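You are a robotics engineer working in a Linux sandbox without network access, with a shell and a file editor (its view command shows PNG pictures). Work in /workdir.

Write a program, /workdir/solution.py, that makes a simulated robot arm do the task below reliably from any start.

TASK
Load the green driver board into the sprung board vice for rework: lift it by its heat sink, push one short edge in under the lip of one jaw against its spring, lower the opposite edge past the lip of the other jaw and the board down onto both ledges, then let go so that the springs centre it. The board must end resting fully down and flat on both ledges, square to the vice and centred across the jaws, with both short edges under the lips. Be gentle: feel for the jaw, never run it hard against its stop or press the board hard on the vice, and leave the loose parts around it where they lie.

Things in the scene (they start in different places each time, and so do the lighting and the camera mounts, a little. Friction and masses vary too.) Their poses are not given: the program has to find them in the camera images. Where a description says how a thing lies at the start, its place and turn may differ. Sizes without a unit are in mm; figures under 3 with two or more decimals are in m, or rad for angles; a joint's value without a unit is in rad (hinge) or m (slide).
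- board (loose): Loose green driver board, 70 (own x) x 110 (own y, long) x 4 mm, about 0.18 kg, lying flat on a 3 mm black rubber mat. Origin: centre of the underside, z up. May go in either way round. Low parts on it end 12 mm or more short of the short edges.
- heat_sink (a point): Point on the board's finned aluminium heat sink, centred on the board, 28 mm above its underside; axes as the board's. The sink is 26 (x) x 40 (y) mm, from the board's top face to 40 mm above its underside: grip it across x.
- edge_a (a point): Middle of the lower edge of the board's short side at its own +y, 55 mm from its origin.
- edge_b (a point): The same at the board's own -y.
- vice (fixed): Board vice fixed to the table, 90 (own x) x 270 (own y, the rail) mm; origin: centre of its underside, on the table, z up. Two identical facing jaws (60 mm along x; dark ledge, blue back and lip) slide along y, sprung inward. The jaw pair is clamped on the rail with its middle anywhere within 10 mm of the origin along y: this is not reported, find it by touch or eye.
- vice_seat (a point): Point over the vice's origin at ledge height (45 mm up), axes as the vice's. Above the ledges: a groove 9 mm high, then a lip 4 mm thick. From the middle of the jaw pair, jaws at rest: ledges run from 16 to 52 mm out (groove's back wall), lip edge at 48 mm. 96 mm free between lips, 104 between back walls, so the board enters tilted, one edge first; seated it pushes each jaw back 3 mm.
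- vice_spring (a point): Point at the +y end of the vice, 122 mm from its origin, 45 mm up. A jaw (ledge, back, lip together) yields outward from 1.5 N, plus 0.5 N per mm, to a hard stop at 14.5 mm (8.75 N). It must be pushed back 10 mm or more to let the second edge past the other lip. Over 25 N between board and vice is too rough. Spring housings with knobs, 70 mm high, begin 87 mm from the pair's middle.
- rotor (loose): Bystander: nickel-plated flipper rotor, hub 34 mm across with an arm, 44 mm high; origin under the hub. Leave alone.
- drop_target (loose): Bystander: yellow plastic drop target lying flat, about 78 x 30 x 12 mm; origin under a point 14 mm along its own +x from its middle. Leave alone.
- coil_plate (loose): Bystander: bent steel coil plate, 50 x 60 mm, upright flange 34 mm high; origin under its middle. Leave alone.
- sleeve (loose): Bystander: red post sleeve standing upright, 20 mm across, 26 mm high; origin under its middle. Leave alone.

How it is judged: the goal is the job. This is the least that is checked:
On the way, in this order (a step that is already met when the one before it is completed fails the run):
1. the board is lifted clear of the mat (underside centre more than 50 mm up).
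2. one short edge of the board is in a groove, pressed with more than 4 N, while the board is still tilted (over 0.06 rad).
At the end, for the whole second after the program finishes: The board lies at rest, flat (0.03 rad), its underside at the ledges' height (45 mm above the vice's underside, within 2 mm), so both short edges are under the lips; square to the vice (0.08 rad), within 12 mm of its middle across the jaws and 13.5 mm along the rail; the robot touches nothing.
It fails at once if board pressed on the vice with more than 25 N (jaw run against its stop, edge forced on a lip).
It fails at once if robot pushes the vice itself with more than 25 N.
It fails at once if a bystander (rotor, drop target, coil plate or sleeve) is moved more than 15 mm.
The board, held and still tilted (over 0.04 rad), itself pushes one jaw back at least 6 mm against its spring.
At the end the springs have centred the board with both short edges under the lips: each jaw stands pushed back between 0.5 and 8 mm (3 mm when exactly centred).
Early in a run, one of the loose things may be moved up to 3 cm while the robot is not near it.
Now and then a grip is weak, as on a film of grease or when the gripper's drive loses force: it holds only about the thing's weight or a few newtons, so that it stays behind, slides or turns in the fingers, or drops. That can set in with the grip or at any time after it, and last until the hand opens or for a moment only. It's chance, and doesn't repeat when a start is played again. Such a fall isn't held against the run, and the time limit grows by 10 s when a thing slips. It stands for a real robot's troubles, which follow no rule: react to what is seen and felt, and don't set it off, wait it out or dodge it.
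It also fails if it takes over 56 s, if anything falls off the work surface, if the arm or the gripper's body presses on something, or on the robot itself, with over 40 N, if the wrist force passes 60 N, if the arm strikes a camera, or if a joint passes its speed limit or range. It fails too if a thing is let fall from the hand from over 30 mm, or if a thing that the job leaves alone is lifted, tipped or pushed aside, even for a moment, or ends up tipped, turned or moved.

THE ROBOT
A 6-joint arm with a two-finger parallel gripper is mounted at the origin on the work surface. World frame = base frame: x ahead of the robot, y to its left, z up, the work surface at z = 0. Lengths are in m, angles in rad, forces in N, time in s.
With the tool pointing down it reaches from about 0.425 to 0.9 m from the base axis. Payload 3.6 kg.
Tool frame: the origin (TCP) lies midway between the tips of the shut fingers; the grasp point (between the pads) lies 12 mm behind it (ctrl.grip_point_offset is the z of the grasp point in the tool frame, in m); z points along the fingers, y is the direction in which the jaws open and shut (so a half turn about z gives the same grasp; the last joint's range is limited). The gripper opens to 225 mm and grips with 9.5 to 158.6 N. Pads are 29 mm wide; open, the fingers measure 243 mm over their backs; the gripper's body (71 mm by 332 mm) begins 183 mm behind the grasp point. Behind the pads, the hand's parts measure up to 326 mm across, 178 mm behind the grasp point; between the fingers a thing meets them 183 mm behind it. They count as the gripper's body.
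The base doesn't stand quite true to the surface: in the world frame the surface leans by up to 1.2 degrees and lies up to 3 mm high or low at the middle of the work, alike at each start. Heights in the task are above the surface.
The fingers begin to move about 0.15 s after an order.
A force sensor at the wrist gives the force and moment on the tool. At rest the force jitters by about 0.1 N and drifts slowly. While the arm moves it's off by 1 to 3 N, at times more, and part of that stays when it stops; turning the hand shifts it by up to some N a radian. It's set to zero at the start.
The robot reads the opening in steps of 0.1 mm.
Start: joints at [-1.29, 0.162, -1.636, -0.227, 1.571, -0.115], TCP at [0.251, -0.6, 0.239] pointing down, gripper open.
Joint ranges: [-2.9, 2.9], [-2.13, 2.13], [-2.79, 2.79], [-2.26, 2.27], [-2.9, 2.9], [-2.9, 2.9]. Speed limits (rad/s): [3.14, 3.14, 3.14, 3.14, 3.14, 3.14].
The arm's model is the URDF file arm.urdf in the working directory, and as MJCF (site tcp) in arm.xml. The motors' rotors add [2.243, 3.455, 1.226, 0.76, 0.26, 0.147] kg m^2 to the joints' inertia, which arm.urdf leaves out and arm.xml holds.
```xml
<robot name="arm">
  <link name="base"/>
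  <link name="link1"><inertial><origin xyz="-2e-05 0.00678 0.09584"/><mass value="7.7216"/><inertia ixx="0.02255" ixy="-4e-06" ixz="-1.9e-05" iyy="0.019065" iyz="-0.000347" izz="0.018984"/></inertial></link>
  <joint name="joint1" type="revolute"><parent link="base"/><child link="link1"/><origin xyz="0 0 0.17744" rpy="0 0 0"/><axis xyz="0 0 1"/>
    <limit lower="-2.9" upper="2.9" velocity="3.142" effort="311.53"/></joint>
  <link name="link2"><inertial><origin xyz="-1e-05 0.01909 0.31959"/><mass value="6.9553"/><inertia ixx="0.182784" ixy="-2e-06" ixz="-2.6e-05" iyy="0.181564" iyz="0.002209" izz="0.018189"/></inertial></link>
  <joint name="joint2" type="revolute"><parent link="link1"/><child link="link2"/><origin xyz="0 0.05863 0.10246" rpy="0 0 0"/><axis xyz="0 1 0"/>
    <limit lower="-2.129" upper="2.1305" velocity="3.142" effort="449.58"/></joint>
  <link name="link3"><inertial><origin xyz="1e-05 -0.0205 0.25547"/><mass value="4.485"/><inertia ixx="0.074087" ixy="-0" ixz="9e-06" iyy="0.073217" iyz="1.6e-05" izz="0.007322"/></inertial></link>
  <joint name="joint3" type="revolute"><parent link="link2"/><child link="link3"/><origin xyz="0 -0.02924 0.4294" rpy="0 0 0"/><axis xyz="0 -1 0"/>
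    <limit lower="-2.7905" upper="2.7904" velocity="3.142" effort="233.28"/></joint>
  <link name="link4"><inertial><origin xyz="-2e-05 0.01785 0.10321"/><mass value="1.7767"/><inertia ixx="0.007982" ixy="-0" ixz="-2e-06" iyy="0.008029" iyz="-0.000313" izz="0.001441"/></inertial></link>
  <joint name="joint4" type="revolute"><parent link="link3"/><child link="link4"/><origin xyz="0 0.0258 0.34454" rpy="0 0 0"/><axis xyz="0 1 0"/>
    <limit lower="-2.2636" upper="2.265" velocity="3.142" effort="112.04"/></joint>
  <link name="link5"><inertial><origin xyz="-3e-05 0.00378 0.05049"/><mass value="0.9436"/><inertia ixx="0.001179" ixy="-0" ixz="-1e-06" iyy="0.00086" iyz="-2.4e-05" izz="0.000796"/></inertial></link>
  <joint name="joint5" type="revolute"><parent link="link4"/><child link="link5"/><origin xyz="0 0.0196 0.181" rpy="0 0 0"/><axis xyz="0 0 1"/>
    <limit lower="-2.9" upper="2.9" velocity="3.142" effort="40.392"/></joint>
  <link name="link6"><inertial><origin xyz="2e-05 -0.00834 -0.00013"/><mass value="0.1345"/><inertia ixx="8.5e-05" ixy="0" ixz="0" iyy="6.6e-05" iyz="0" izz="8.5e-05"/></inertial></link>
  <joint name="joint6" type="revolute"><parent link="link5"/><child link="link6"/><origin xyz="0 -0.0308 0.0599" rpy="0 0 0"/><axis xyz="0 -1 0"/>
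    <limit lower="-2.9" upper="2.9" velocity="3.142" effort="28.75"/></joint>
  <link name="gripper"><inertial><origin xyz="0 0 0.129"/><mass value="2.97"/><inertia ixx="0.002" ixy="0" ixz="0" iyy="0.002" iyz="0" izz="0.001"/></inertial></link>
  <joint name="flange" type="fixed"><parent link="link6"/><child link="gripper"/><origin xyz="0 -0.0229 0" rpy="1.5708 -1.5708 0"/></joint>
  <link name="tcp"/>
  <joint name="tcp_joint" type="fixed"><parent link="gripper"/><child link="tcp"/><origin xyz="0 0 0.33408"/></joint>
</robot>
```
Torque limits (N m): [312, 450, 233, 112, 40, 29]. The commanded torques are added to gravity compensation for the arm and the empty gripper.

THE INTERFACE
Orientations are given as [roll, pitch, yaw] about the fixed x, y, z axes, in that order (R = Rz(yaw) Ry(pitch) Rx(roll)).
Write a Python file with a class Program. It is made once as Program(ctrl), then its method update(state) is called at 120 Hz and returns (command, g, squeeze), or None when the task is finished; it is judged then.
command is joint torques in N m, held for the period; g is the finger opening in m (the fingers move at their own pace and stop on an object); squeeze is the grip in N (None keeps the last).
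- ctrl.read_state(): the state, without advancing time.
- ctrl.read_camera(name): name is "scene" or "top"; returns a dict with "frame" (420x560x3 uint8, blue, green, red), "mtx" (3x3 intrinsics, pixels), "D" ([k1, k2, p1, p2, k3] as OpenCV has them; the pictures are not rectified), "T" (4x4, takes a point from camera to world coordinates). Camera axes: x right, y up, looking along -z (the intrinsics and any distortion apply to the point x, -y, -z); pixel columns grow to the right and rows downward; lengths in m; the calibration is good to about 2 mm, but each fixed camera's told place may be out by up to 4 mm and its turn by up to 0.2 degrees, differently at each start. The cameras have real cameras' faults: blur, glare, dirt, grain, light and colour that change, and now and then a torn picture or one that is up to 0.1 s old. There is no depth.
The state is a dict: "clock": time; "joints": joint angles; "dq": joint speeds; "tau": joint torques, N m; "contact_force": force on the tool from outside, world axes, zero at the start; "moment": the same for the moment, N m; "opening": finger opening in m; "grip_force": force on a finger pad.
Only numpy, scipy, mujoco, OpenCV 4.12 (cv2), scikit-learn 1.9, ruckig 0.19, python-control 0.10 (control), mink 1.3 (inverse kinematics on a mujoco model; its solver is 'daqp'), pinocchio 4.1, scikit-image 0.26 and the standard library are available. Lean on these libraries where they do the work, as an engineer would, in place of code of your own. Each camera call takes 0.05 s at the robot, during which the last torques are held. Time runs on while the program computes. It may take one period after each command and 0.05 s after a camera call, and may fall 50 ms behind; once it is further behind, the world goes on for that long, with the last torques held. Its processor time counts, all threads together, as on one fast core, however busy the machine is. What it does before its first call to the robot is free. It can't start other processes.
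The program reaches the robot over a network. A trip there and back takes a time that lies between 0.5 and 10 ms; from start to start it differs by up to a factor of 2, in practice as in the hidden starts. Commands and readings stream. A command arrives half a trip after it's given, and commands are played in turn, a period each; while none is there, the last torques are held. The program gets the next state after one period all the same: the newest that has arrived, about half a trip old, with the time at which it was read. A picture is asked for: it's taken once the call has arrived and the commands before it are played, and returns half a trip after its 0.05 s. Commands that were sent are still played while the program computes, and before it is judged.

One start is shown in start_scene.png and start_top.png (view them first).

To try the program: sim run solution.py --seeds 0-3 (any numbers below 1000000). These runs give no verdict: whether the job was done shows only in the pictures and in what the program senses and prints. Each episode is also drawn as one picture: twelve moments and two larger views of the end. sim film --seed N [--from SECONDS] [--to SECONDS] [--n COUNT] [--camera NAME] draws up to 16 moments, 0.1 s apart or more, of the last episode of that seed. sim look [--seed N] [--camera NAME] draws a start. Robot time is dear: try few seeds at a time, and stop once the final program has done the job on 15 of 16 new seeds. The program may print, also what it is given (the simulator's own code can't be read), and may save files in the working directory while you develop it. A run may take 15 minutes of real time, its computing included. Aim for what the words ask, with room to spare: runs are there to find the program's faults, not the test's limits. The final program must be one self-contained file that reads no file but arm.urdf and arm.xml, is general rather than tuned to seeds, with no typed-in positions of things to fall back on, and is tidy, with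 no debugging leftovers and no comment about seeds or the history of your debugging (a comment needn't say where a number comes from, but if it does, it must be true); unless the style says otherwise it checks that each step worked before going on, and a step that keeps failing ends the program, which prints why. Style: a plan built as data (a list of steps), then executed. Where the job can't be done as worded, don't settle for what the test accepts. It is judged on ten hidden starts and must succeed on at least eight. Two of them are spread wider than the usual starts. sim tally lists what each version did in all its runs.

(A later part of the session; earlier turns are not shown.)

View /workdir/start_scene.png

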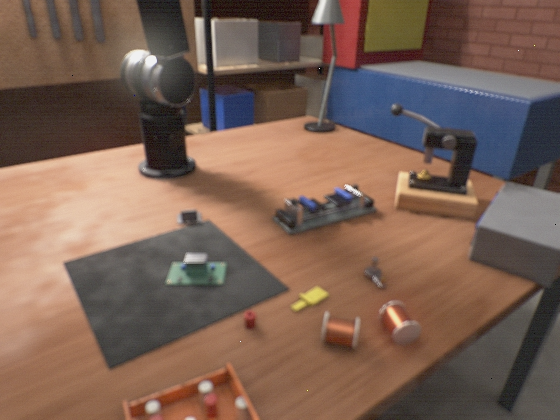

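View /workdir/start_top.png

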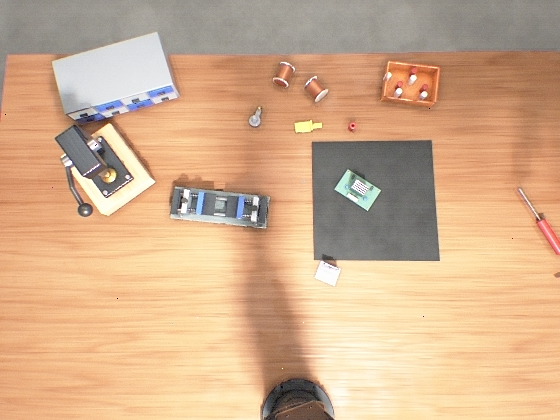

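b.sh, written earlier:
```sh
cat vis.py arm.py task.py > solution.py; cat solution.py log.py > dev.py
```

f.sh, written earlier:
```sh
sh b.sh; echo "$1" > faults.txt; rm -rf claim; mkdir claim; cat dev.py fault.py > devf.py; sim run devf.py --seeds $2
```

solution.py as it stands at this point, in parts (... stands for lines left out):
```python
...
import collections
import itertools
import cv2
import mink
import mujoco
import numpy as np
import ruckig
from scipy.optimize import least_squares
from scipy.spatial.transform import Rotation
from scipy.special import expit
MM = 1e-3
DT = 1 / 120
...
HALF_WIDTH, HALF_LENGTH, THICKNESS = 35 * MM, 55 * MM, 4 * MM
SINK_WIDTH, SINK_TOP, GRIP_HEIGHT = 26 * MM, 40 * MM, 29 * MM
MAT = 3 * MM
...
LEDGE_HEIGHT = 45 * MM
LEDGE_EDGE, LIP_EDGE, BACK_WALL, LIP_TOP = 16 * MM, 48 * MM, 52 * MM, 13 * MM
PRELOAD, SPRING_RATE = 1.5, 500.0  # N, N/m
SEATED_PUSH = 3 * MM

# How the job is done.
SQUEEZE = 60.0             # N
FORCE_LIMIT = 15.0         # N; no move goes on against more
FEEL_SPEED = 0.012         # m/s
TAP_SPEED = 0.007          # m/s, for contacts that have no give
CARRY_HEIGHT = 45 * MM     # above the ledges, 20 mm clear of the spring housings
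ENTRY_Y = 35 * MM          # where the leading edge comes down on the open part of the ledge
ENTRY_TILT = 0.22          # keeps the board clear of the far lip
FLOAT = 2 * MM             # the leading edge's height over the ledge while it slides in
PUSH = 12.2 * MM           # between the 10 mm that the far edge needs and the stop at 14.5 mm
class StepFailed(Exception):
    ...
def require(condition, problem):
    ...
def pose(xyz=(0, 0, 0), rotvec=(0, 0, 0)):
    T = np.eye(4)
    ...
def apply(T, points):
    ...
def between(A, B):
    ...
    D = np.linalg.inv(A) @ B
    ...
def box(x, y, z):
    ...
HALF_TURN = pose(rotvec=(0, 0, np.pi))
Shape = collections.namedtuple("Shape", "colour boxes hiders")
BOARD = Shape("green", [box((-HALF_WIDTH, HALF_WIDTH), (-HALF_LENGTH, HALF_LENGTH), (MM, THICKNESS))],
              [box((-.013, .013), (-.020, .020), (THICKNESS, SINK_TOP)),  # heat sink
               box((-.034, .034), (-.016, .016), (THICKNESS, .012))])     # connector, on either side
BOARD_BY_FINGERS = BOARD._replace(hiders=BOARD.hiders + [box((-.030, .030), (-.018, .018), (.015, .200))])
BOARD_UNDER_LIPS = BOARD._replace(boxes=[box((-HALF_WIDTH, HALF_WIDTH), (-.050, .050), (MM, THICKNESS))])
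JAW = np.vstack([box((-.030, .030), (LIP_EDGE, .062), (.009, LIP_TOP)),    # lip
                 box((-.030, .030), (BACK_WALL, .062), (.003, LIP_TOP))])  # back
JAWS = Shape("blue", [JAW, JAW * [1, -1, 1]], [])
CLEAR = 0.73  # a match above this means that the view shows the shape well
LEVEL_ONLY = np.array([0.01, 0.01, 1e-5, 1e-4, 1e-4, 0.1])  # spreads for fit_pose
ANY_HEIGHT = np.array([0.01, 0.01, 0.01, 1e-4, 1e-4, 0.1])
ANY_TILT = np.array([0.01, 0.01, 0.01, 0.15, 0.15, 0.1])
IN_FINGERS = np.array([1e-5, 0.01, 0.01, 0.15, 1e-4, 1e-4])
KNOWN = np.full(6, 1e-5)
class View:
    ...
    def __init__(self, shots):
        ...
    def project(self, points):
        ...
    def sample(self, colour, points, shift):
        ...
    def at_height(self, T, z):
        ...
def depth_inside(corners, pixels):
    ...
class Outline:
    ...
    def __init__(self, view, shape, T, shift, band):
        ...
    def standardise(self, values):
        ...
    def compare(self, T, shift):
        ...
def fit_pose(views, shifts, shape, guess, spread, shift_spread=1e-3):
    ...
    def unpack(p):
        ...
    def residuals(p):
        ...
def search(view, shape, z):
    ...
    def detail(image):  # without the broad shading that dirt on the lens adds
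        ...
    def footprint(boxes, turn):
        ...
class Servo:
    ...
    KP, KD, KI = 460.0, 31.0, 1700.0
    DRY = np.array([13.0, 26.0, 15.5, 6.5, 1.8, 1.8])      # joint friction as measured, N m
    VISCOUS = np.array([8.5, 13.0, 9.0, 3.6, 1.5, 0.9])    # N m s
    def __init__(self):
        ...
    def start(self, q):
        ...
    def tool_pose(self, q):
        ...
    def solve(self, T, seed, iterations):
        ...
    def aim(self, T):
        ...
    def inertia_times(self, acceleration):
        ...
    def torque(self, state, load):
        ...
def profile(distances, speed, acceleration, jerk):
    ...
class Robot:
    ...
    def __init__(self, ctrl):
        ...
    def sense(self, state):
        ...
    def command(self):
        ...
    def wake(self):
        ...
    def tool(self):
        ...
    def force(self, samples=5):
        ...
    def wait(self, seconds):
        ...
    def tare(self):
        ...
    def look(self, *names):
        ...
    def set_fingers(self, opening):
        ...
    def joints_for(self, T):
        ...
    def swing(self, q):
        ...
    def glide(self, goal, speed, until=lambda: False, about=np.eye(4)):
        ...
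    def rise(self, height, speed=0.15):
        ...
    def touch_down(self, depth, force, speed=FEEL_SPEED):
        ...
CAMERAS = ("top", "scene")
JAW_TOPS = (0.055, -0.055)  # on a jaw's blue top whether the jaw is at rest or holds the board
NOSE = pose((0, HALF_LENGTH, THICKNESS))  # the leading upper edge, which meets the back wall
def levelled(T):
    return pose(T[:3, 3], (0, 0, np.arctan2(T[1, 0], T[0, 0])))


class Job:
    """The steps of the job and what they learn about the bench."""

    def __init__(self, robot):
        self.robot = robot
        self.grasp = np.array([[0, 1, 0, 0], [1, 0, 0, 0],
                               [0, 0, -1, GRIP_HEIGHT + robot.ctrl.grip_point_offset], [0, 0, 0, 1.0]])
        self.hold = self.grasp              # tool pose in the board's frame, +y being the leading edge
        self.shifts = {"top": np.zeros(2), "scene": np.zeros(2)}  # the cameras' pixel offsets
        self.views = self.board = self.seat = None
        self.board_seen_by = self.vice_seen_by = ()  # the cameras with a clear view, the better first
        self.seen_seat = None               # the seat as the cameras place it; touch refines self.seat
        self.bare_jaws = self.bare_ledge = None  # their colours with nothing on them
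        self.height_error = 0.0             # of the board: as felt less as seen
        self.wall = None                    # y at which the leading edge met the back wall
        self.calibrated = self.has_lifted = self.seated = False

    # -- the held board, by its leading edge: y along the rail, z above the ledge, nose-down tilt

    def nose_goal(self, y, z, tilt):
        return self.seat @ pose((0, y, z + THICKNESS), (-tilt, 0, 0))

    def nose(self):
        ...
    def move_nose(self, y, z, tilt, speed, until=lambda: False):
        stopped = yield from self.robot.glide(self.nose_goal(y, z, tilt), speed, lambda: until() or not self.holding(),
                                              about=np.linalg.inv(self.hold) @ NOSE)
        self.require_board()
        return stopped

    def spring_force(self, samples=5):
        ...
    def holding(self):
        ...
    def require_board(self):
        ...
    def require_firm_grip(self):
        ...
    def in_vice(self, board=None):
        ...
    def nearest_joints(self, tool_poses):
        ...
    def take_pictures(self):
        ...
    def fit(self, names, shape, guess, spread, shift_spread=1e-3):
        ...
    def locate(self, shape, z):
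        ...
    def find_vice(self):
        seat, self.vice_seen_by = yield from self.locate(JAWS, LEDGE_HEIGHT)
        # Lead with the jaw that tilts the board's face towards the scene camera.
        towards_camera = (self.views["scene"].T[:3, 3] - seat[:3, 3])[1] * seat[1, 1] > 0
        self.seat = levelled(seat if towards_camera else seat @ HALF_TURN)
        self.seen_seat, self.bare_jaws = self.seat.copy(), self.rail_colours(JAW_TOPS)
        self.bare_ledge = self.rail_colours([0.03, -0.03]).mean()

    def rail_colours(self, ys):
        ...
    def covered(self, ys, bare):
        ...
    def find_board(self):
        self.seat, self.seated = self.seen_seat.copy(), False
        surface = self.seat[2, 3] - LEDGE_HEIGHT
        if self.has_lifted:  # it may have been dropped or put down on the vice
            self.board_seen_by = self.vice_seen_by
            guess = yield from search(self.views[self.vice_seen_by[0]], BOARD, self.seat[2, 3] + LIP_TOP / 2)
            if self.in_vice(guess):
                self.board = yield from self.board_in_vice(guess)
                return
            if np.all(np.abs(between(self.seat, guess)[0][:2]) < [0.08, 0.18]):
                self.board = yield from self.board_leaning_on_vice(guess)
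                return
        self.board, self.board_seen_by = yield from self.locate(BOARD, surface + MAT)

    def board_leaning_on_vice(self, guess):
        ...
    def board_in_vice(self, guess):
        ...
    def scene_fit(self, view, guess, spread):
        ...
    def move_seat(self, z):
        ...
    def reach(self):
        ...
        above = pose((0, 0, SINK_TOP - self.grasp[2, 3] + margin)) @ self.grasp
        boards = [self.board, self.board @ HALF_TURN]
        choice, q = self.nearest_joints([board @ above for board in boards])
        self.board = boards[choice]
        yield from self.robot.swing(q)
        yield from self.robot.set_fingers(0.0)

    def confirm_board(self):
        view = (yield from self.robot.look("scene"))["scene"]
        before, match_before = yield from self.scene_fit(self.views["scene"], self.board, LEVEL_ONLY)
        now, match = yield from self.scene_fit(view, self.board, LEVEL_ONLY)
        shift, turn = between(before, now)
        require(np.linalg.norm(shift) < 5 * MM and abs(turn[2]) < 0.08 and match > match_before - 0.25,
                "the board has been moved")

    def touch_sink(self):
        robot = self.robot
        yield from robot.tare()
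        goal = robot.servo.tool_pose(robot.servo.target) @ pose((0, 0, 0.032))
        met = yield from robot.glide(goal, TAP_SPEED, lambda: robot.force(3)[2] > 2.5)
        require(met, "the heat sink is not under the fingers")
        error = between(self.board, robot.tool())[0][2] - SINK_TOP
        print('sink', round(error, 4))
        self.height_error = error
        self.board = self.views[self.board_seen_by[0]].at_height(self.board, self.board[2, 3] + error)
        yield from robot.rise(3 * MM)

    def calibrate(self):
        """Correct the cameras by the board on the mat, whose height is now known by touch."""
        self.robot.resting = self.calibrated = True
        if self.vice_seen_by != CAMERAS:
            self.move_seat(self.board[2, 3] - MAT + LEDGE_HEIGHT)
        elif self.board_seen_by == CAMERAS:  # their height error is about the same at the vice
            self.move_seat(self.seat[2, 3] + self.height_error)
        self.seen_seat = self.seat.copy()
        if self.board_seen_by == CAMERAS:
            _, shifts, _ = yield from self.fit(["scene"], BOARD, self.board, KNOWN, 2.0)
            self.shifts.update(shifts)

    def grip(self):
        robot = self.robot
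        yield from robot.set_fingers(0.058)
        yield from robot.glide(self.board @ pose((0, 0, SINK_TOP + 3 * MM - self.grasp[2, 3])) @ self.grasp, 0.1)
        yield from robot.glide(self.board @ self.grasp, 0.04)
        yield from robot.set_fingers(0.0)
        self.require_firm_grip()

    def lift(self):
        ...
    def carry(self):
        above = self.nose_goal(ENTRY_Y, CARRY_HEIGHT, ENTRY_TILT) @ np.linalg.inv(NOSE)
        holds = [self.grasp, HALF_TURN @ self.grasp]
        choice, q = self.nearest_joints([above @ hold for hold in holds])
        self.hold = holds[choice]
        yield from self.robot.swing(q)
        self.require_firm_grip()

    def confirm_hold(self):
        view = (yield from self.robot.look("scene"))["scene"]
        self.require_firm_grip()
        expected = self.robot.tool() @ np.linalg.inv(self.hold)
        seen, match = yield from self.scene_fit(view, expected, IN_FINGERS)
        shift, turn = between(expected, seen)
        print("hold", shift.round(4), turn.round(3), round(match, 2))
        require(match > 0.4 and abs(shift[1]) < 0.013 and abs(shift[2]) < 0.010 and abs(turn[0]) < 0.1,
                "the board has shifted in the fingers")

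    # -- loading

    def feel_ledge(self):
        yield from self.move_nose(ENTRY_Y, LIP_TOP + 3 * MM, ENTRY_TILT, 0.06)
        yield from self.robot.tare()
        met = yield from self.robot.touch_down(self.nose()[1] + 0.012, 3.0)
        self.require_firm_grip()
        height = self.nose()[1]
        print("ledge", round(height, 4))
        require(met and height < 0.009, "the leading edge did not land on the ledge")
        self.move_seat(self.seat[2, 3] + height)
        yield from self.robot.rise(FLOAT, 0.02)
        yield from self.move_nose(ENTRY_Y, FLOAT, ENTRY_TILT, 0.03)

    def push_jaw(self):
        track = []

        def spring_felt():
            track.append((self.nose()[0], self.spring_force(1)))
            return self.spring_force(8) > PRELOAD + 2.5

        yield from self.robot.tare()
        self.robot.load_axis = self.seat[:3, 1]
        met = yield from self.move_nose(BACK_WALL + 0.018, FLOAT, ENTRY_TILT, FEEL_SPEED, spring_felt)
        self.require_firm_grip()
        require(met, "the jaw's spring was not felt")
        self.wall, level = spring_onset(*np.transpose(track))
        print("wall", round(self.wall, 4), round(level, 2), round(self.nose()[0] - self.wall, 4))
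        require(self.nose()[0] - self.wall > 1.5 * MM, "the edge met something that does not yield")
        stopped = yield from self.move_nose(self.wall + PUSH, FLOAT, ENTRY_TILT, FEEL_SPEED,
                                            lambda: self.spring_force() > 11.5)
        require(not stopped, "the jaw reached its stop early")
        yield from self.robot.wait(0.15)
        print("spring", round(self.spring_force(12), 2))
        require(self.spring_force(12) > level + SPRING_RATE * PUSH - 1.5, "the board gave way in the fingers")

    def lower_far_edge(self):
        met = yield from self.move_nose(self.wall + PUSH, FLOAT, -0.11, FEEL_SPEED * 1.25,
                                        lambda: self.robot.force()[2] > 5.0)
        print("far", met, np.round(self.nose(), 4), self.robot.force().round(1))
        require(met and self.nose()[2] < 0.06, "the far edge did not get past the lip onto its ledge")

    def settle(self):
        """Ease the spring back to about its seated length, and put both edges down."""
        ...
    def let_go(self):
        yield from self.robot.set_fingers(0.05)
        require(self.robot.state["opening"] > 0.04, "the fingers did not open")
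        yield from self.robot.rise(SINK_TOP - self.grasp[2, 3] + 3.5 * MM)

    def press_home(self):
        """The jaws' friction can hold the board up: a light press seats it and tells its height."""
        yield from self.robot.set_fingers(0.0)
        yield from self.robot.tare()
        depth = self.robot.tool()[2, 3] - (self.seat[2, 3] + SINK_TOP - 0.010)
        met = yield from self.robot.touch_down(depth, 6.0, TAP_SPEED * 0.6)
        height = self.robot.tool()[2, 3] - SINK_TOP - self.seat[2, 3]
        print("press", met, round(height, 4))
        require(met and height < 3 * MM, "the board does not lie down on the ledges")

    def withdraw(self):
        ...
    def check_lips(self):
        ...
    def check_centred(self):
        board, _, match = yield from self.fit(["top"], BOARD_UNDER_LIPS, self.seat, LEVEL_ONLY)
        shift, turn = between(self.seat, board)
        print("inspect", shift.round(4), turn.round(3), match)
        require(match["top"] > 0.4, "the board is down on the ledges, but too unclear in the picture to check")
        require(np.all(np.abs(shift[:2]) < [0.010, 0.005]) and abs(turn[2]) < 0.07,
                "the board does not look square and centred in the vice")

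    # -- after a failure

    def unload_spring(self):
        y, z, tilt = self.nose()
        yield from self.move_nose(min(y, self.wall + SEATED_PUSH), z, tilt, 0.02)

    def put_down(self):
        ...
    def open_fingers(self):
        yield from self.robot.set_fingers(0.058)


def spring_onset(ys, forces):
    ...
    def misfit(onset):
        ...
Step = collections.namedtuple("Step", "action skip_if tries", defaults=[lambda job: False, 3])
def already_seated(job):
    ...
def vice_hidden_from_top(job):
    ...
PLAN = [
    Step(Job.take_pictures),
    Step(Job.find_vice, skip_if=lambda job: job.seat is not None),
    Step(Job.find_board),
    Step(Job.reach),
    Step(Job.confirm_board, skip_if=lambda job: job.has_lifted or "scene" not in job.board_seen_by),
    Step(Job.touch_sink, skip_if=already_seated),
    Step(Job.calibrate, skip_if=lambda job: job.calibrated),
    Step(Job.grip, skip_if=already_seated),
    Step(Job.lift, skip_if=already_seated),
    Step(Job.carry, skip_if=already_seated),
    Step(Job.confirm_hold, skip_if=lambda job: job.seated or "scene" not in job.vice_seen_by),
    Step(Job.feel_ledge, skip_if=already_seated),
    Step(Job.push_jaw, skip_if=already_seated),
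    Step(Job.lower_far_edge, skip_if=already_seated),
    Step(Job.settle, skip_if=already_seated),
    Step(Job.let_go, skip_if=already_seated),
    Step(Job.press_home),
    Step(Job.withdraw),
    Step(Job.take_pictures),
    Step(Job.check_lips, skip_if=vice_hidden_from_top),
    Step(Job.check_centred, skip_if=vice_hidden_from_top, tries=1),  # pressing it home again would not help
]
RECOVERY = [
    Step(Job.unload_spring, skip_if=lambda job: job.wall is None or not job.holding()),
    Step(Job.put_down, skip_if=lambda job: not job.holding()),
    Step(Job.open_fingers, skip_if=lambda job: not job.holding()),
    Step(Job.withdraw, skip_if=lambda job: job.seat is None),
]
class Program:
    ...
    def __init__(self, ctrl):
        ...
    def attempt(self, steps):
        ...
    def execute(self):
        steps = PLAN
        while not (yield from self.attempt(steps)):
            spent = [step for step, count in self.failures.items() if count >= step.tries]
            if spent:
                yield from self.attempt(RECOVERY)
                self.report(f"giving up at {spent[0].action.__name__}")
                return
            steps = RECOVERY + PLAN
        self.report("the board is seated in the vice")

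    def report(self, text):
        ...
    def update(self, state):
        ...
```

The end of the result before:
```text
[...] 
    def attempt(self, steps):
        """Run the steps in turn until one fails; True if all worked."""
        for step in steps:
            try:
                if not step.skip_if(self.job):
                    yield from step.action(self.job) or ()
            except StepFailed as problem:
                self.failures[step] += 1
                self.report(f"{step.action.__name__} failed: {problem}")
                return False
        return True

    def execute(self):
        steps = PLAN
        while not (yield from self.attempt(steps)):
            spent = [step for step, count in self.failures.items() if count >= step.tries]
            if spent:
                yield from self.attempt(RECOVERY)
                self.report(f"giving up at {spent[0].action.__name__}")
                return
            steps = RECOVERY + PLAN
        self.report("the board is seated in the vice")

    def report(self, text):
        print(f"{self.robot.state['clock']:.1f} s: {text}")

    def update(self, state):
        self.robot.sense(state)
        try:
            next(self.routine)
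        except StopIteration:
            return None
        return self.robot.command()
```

```bash
cd /workdir; python - <<'E'
import re
s=open('task.py').read()
s=re.sub(r'\n +print\(["\'](bare|in vice|sink|hold|ledge|wall|spring|far|settle|press|inspect)["\'].*','',s)
a=s.index("        self.hold = self.grasp              # tool"); b=s.index("    # -- the held board")
s=s[:a]+'''        self.hold = self.grasp                       # tool pose in the board's frame, leading edge at +y
        self.views = None                            # the latest pictures with the arm out of the way
        self.shifts = {name: np.zeros(2) for name in CAMERAS}  # the cameras' pixel offsets
        self.board = self.seat = None                # poses in the world
        self.board_seen_by = self.vice_seen_by = ()  # the cameras with a clear view, the better first
        self.bare_jaws = self.bare_ledge = None      # their colours with nothing on them
        self.height_error = 0.0                      # of the board: as felt less as seen
        self.wall = None                             # y at which the leading edge met the back wall
        self.calibrated = self.has_lifted = self.seated = False
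        self.findings = {}                           # measurements for the closing report

'''+s[b:]
s=s.replace("self.seen_seat, self.bare_jaws = self.seat.copy(), self.rail_colours(JAW_TOPS)","self.bare_jaws = self.rail_colours(JAW_TOPS)").replace("        self.seat, self.seated = self.seen_seat.copy(), False\n        surface = self.seat[2, 3] - LEDGE_HEIGHT\n","        self.seated = False\n").replace("locate(BOARD, surface + MAT)","locate(BOARD, self.seat[2, 3] - LEDGE_HEIGHT + MAT)").replace("        self.seen_seat = self.seat.copy()\n","")
s=s.replace('''        error = between(self.board, robot.tool())[0][2] - SINK_TOP
        self.height_error = error
''','''        self.height_error = between(self.board, robot.tool())[0][2] - SINK_TOP
''').replace("at_height(self.board, self.board[2, 3] + error)","at_height(self.board, self.board[2, 3] + self.height_error)")
s=s.replace('''        stopped = yield from self.robot.glide(self.nose_goal(y, z, tilt), speed, lambda: until() or not self.holding(),
                                              about=''','''        stopped = yield from self.robot.glide(self.nose_goal(y, z, tilt), speed,
                                              until=lambda: until() or not self.holding(),
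                                              about=''')
s=s.replace('''spring_felt)
        self.require_firm_grip()''','''spring_felt)
        self.wall = self.nose()[0] - 2.5 / SPRING_RATE  # roughly, for backing off should a check fail
        self.require_firm_grip()''')
s=s.replace('''"the board gave way in the fingers")
''','''"the board gave way in the fingers")
        self.findings["spring"] = f"jaw pushed back with {self.spring_force(12):.1f} N"
''')
s=s.replace('''"the board does not lie down on the ledges")
''','''"the board does not lie down on the ledges")
        self.findings["height"] = f"{height / MM:+.1f} mm from the felt ledge height"
''')
s=s.replace('''"the board does not look square and centred in the vice")
''','''"the board does not look square and centred in the vice")
        self.findings["place"] = (f"{shift[0] / MM:+.1f} mm across and {shift[1] / MM:+.1f} mm along "
                                  f"from the middle, turned {turn[2]:+.3f} rad")
''')
s=s.replace('self.report("the board is seated in the vice")','self.report("the board is seated: " + ", ".join(self.job.findings.values()))')
s=s.replace('''        yield from self.move_nose(min(y, self.wall + SEATED_PUSH), z, tilt, 0.02)
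''','''        above_lip = tilt > LIP_TOP / (2 * HALF_LENGTH)
        yield from self.move_nose(min(y, self.wall + (0.0 if above_lip else SEATED_PUSH)), z, tilt, 0.02)
''')
s=s.replace('''        robot = self.robot
        if not -8.0''','''        robot = self.robot
        yield from robot.wait(0.15)
        if not -8.0''')
s=s.replace("set_fingers(0.058)","set_fingers(OPEN)").replace('''set_fingers(0.05)
        require(self.robot.state["opening"] > 0.04,''','''set_fingers(OPEN)
        require(self.robot.state["opening"] > OPEN - 0.01,''')
s=s.replace("    def feel_ledge(self):\n",'    def feel_ledge(self):\n        """Bring the leading edge down on the open part of its ledge, then float it just above."""\n')
s=s.replace("    def push_jaw(self):\n",'    def push_jaw(self):\n        """Slide in under the lip, feel where the spring begins, and push PUSH beyond that."""\n')
s=s.replace("    def lower_far_edge(self):\n",'    def lower_far_edge(self):\n        """Pivot about the leading edge until the far edge bears on something."""\n')
s=s.replace("    def touch_sink(self):\n",'    def touch_sink(self):\n        """Tap the heat sink with the shut fingers for its height, so that the grip misses the low parts."""\n')
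s=s.replace("    def confirm_board(self):\n",'    def confirm_board(self):\n        """Check that the board is still where it was first seen."""\n')
s=s.replace("    def confirm_hold(self):\n",'    def confirm_hold(self):\n        """Check that the board has not slid or turned in the fingers on the way."""\n')
open('task.py','w').write(s)
s=open('vis.py').read()
s=s.replace("FORCE_LIMIT =","OPEN = 58 * MM             # finger opening around the heat sink\nFORCE_LIMIT =")
open('vis.py','w').write(s)
E
sh b.sh; grep -n "print(" solution.py; awk 'length>120' solution.py; sh f.sh "[2]" 10; sh f.sh "[1,6]" 11-12
```

```text
217:    def footprint(boxes, turn):
224:        template = (footprint(shape.boxes, turn) - footprint(shape.hiders[:1], turn)).reshape(2 * half + 1, -1)
884:        print(f"{self.robot.state['clock']:.1f} s: {text}")
seed 10: ran (35.3 s, 0.16 s of it while the program computed)
  peaks (forces smoothed over 0.04 s; joint_speed as a share of its limit): {'wrist_N': 10.65, 'joint_speed': 0.68}
  printed:
    FAULT 2
    9.0 s: carry failed: the heat sink is not between the fingers
    33.9 s: the board is seated: jaw pushed back with 7.6 N, -1.8 mm from the felt ledge height, +1.5 mm across and -0.5 mm along from the middle, turned -0.004 rad
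    data/r703510365.pkl [1.01 1.1  1.07 1.02 0.93 1.03]
seed 10 drawn, picture: /workdir/pics/film_26_10.png
1 run
seed 11: ran (35.09 s, 0.2 s of it while the program computed)
  peaks (forces smoothed over 0.04 s; joint_speed as a share of its limit): {'wrist_N': 11.11, 'joint_speed': 0.54}
  printed:
    FAULT 1
    9.4 s: carry failed: the heat sink is not between the fingers
    33.7 s: the board is seated: jaw pushed back with 7.2 N, -1.3 mm from the felt ledge height, +1.5 mm across and -0.8 mm along from the middle, turned +0.035 rad
    data/r746953163.pkl [1.   1.09 1.07 1.05 1.03 1.03]
seed 12: ran (53.39 s, 0.23 s of it while the program computed)
  peaks (forces smoothed over 0.04 s; joint_speed as a share of its limit): {'wrist_N': 10.62, 'joint_speed': 0.6}
  printed:
    FAULT 6
    7.7 s: lift failed: the grip is weak
    27.2 s: push_jaw failed: the heat sink is not between the fingers
    51.9 s: the board is seated: jaw pushed back with 7.7 N, -0.7 mm from the felt ledge height, +1.4 mm across and -1.4 mm along from the middle, turned +0.005 rad
    data/r766550271.pkl [1.   1.08 1.07 1.05 1.04 1.04]
seed 11 drawn, picture: /workdir/pics/film_28_11.png
seed 12 drawn, picture: /workdir/pics/film_28_12.png
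2 run
```

View /workdir/pics/film_28_11.png

```bash
cd /workdir; sim run solution.py --seeds 100-107
```

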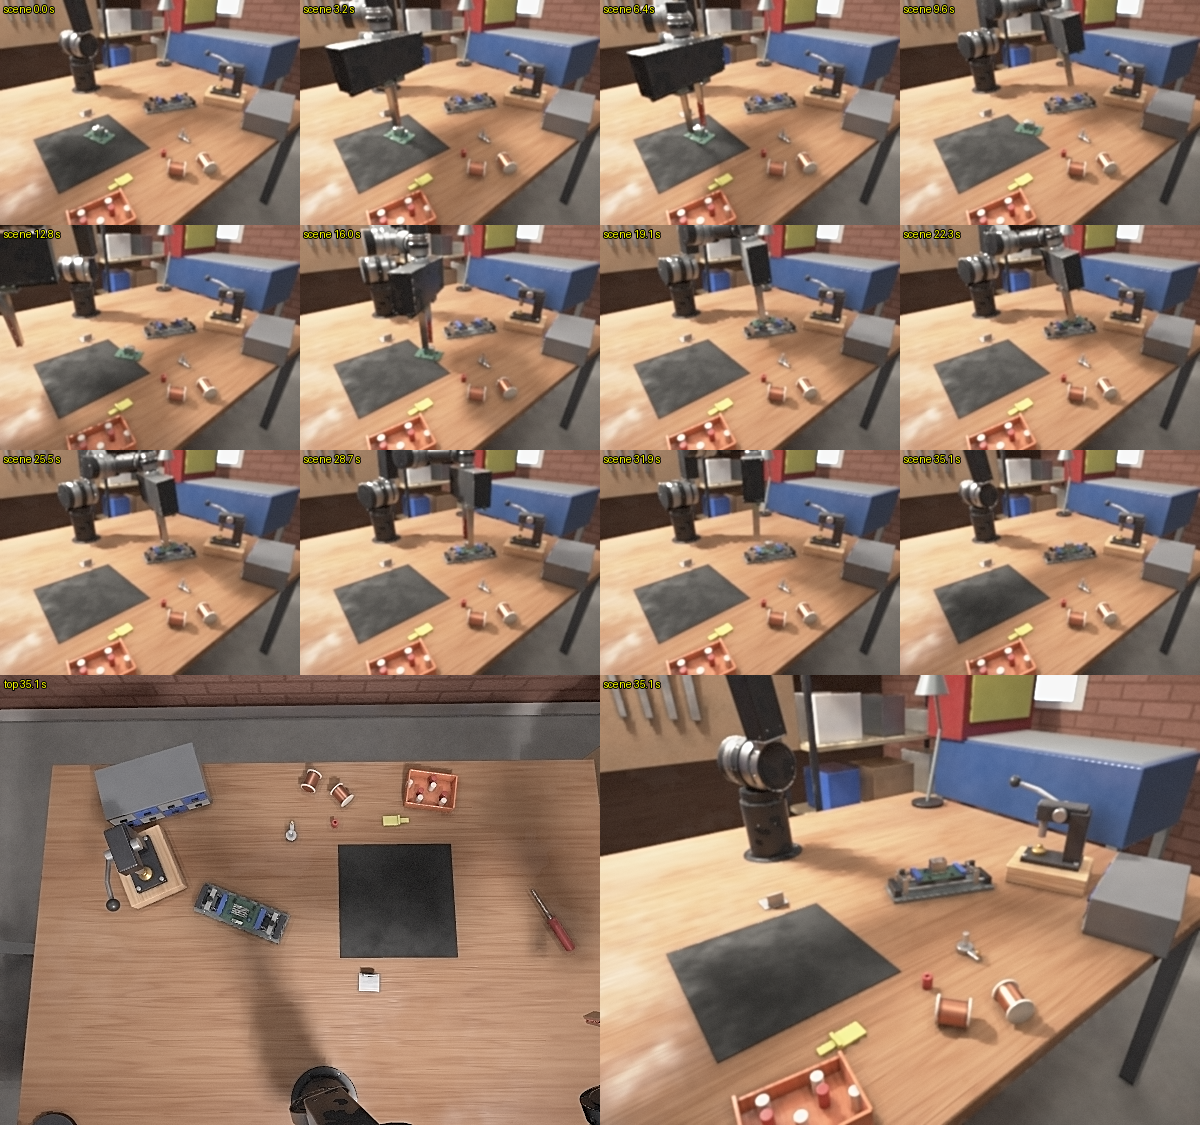

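```text
seed 100: ran (34.42 s)
  peaks (forces smoothed over 0.04 s; joint_speed as a share of its limit): {'wrist_N': 10.86, 'joint_speed': 0.7}
  printed:
    8.8 s: lift failed: the heat sink is not between the fingers
    33.1 s: the board is seated: jaw pushed back with 7.6 N, -0.3 mm from the felt ledge height, -2.4 mm across and -0.8 mm along from the middle, turned -0.003 rad
seed 101: ran (24.85 s)
  peaks (forces smoothed over 0.04 s; joint_speed as a share of its limit): {'wrist_N': 10.37, 'joint_speed': 0.7}
  printed:
    23.5 s: the board is seated: jaw pushed back with 7.4 N, -0.5 mm from the felt ledge height, -0.9 mm across and -0.8 mm along from the middle, turned +0.000 rad
seed 102: ran (25.5 s)
  peaks (forces smoothed over 0.04 s; joint_speed as a share of its limit): {'wrist_N': 11.17, 'joint_speed': 0.7}
  printed:
    24.2 s: the board is seated: jaw pushed back with 7.5 N, -0.3 mm from the felt ledge height, -2.8 mm across and +0.2 mm along from the middle, turned -0.002 rad
seed 103: ran (73.75 s, 0.25 s of it while the program computed)
  peaks (forces smoothed over 0.04 s; joint_speed as a share of its limit): {'wrist_N': 9.35, 'joint_speed': 0.7}
  printed:
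    7.7 s: lift failed: the heat sink is not between the fingers
    18.2 s: confirm_hold failed: the board has shifted in the fingers
    32.0 s: confirm_hold failed: the board has shifted in the fingers
    43.8 s: lift failed: the grip is weak
    58.0 s: feel_ledge failed: the leading edge did not land on the ledge
    68.7 s: confirm_hold failed: the board has shifted in the fingers
    72.4 s: giving up at confirm_hold
seed 104: ran (24.63 s)
  peaks (forces smoothed over 0.04 s; joint_speed as a share of its limit): {'wrist_N': 10.45, 'joint_speed': 0.54}
  printed:
    23.3 s: the board is seated: jaw pushed back with 7.5 N, -0.7 mm from the felt ledge height, +3.0 mm across and -1.2 mm along from the middle, turned +0.004 rad
seed 105: ran (25.74 s, 0.05 s of it while the program computed)
  peaks (forces smoothed over 0.04 s; joint_speed as a share of its limit): {'wrist_N': 10.78, 'joint_speed': 0.69}
  printed:
    24.4 s: the board is seated: jaw pushed back with 7.3 N, -0.8 mm from the felt ledge height, -2.8 mm across and -0.6 mm along from the middle, turned +0.006 rad
seed 106: ran (25.33 s)
  peaks (forces smoothed over 0.04 s; joint_speed as a share of its limit): {'wrist_N': 10.82, 'joint_speed': 0.62}
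  printed:
    24.0 s: the board is seated: jaw pushed back with 7.4 N, -0.5 mm from the felt ledge height, -0.4 mm across and -0.1 mm along from the middle, turned +0.003 rad
seed 107: ran (24.35 s)
  peaks (forces smoothed over 0.04 s; joint_speed as a share of its limit): {'wrist_N': 10.9, 'joint_speed': 0.62}
  printed:
    23.0 s: the board is seated: jaw pushed back with 7.4 N, -0.3 mm from the felt ledge height, +0.1 mm across and -0.0 mm along from the middle, turned -0.000 rad
seed 100 drawn, picture: /workdir/pics/film_36_100.png
seed 101 drawn, picture: /workdir/pics/film_36_101.png
seed 102 drawn, picture: /workdir/pics/film_36_102.png
seed 103 drawn, picture: /workdir/pics/film_36_103.png
seed 104 drawn, picture: /workdir/pics/film_36_104.png
seed 105 drawn, picture: /workdir/pics/film_36_105.png
seed 106 drawn, picture: /workdir/pics/film_36_106.png
seed 107 drawn, picture: /workdir/pics/film_36_107.png
8 run
```

View /workdir/pics/film_36_103.png

```bash
cd /workdir; sim film --seed 103 --from 6.5 --to 19 --n 16 --camera scene
```

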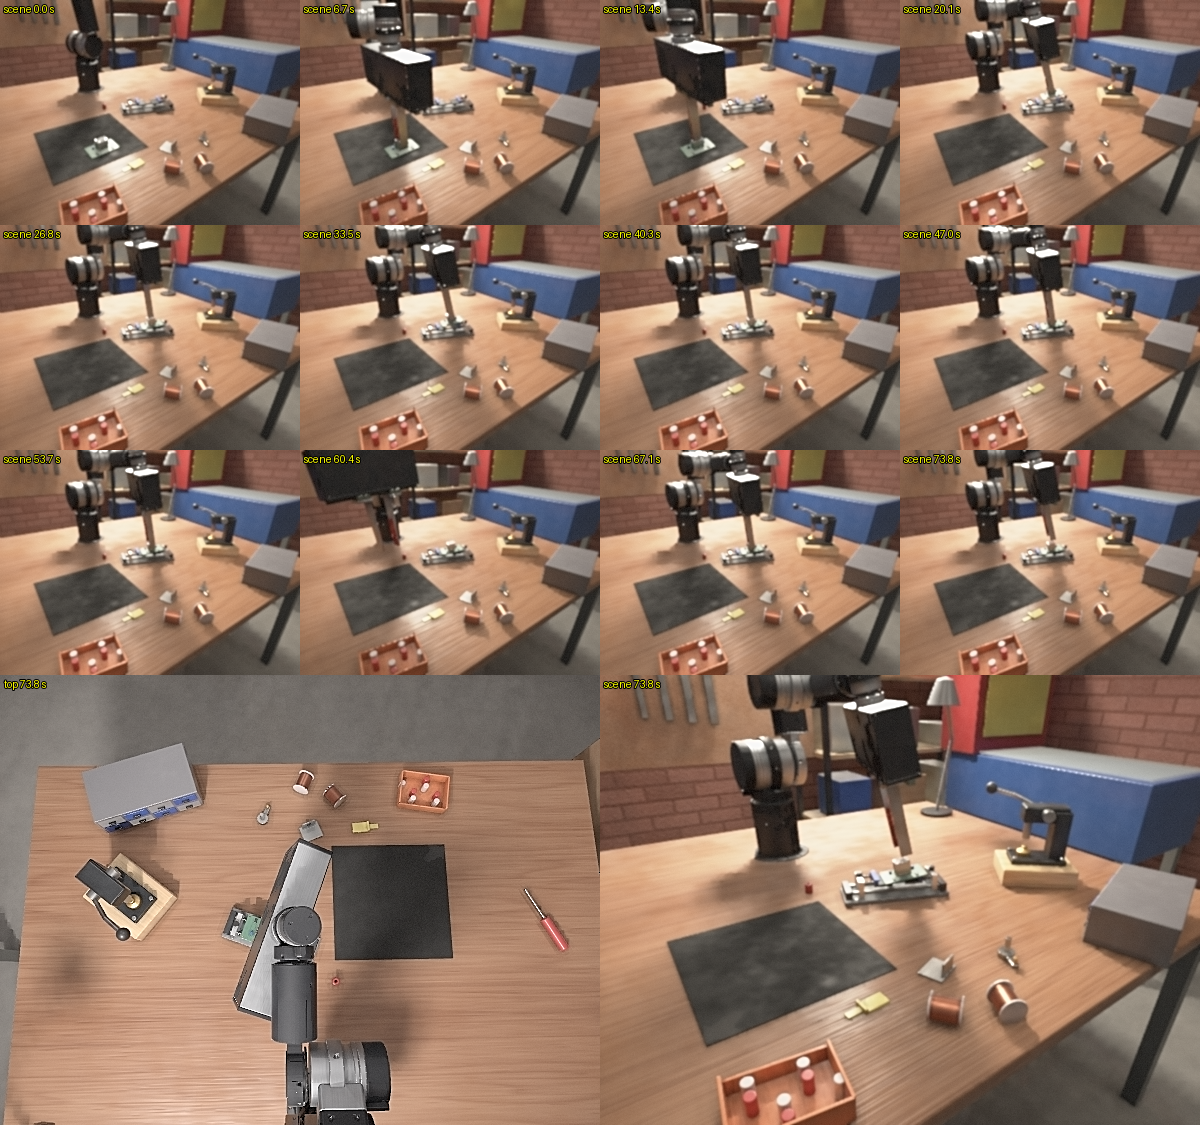

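```text
picture: /workdir/pics/part_0_103.png
```

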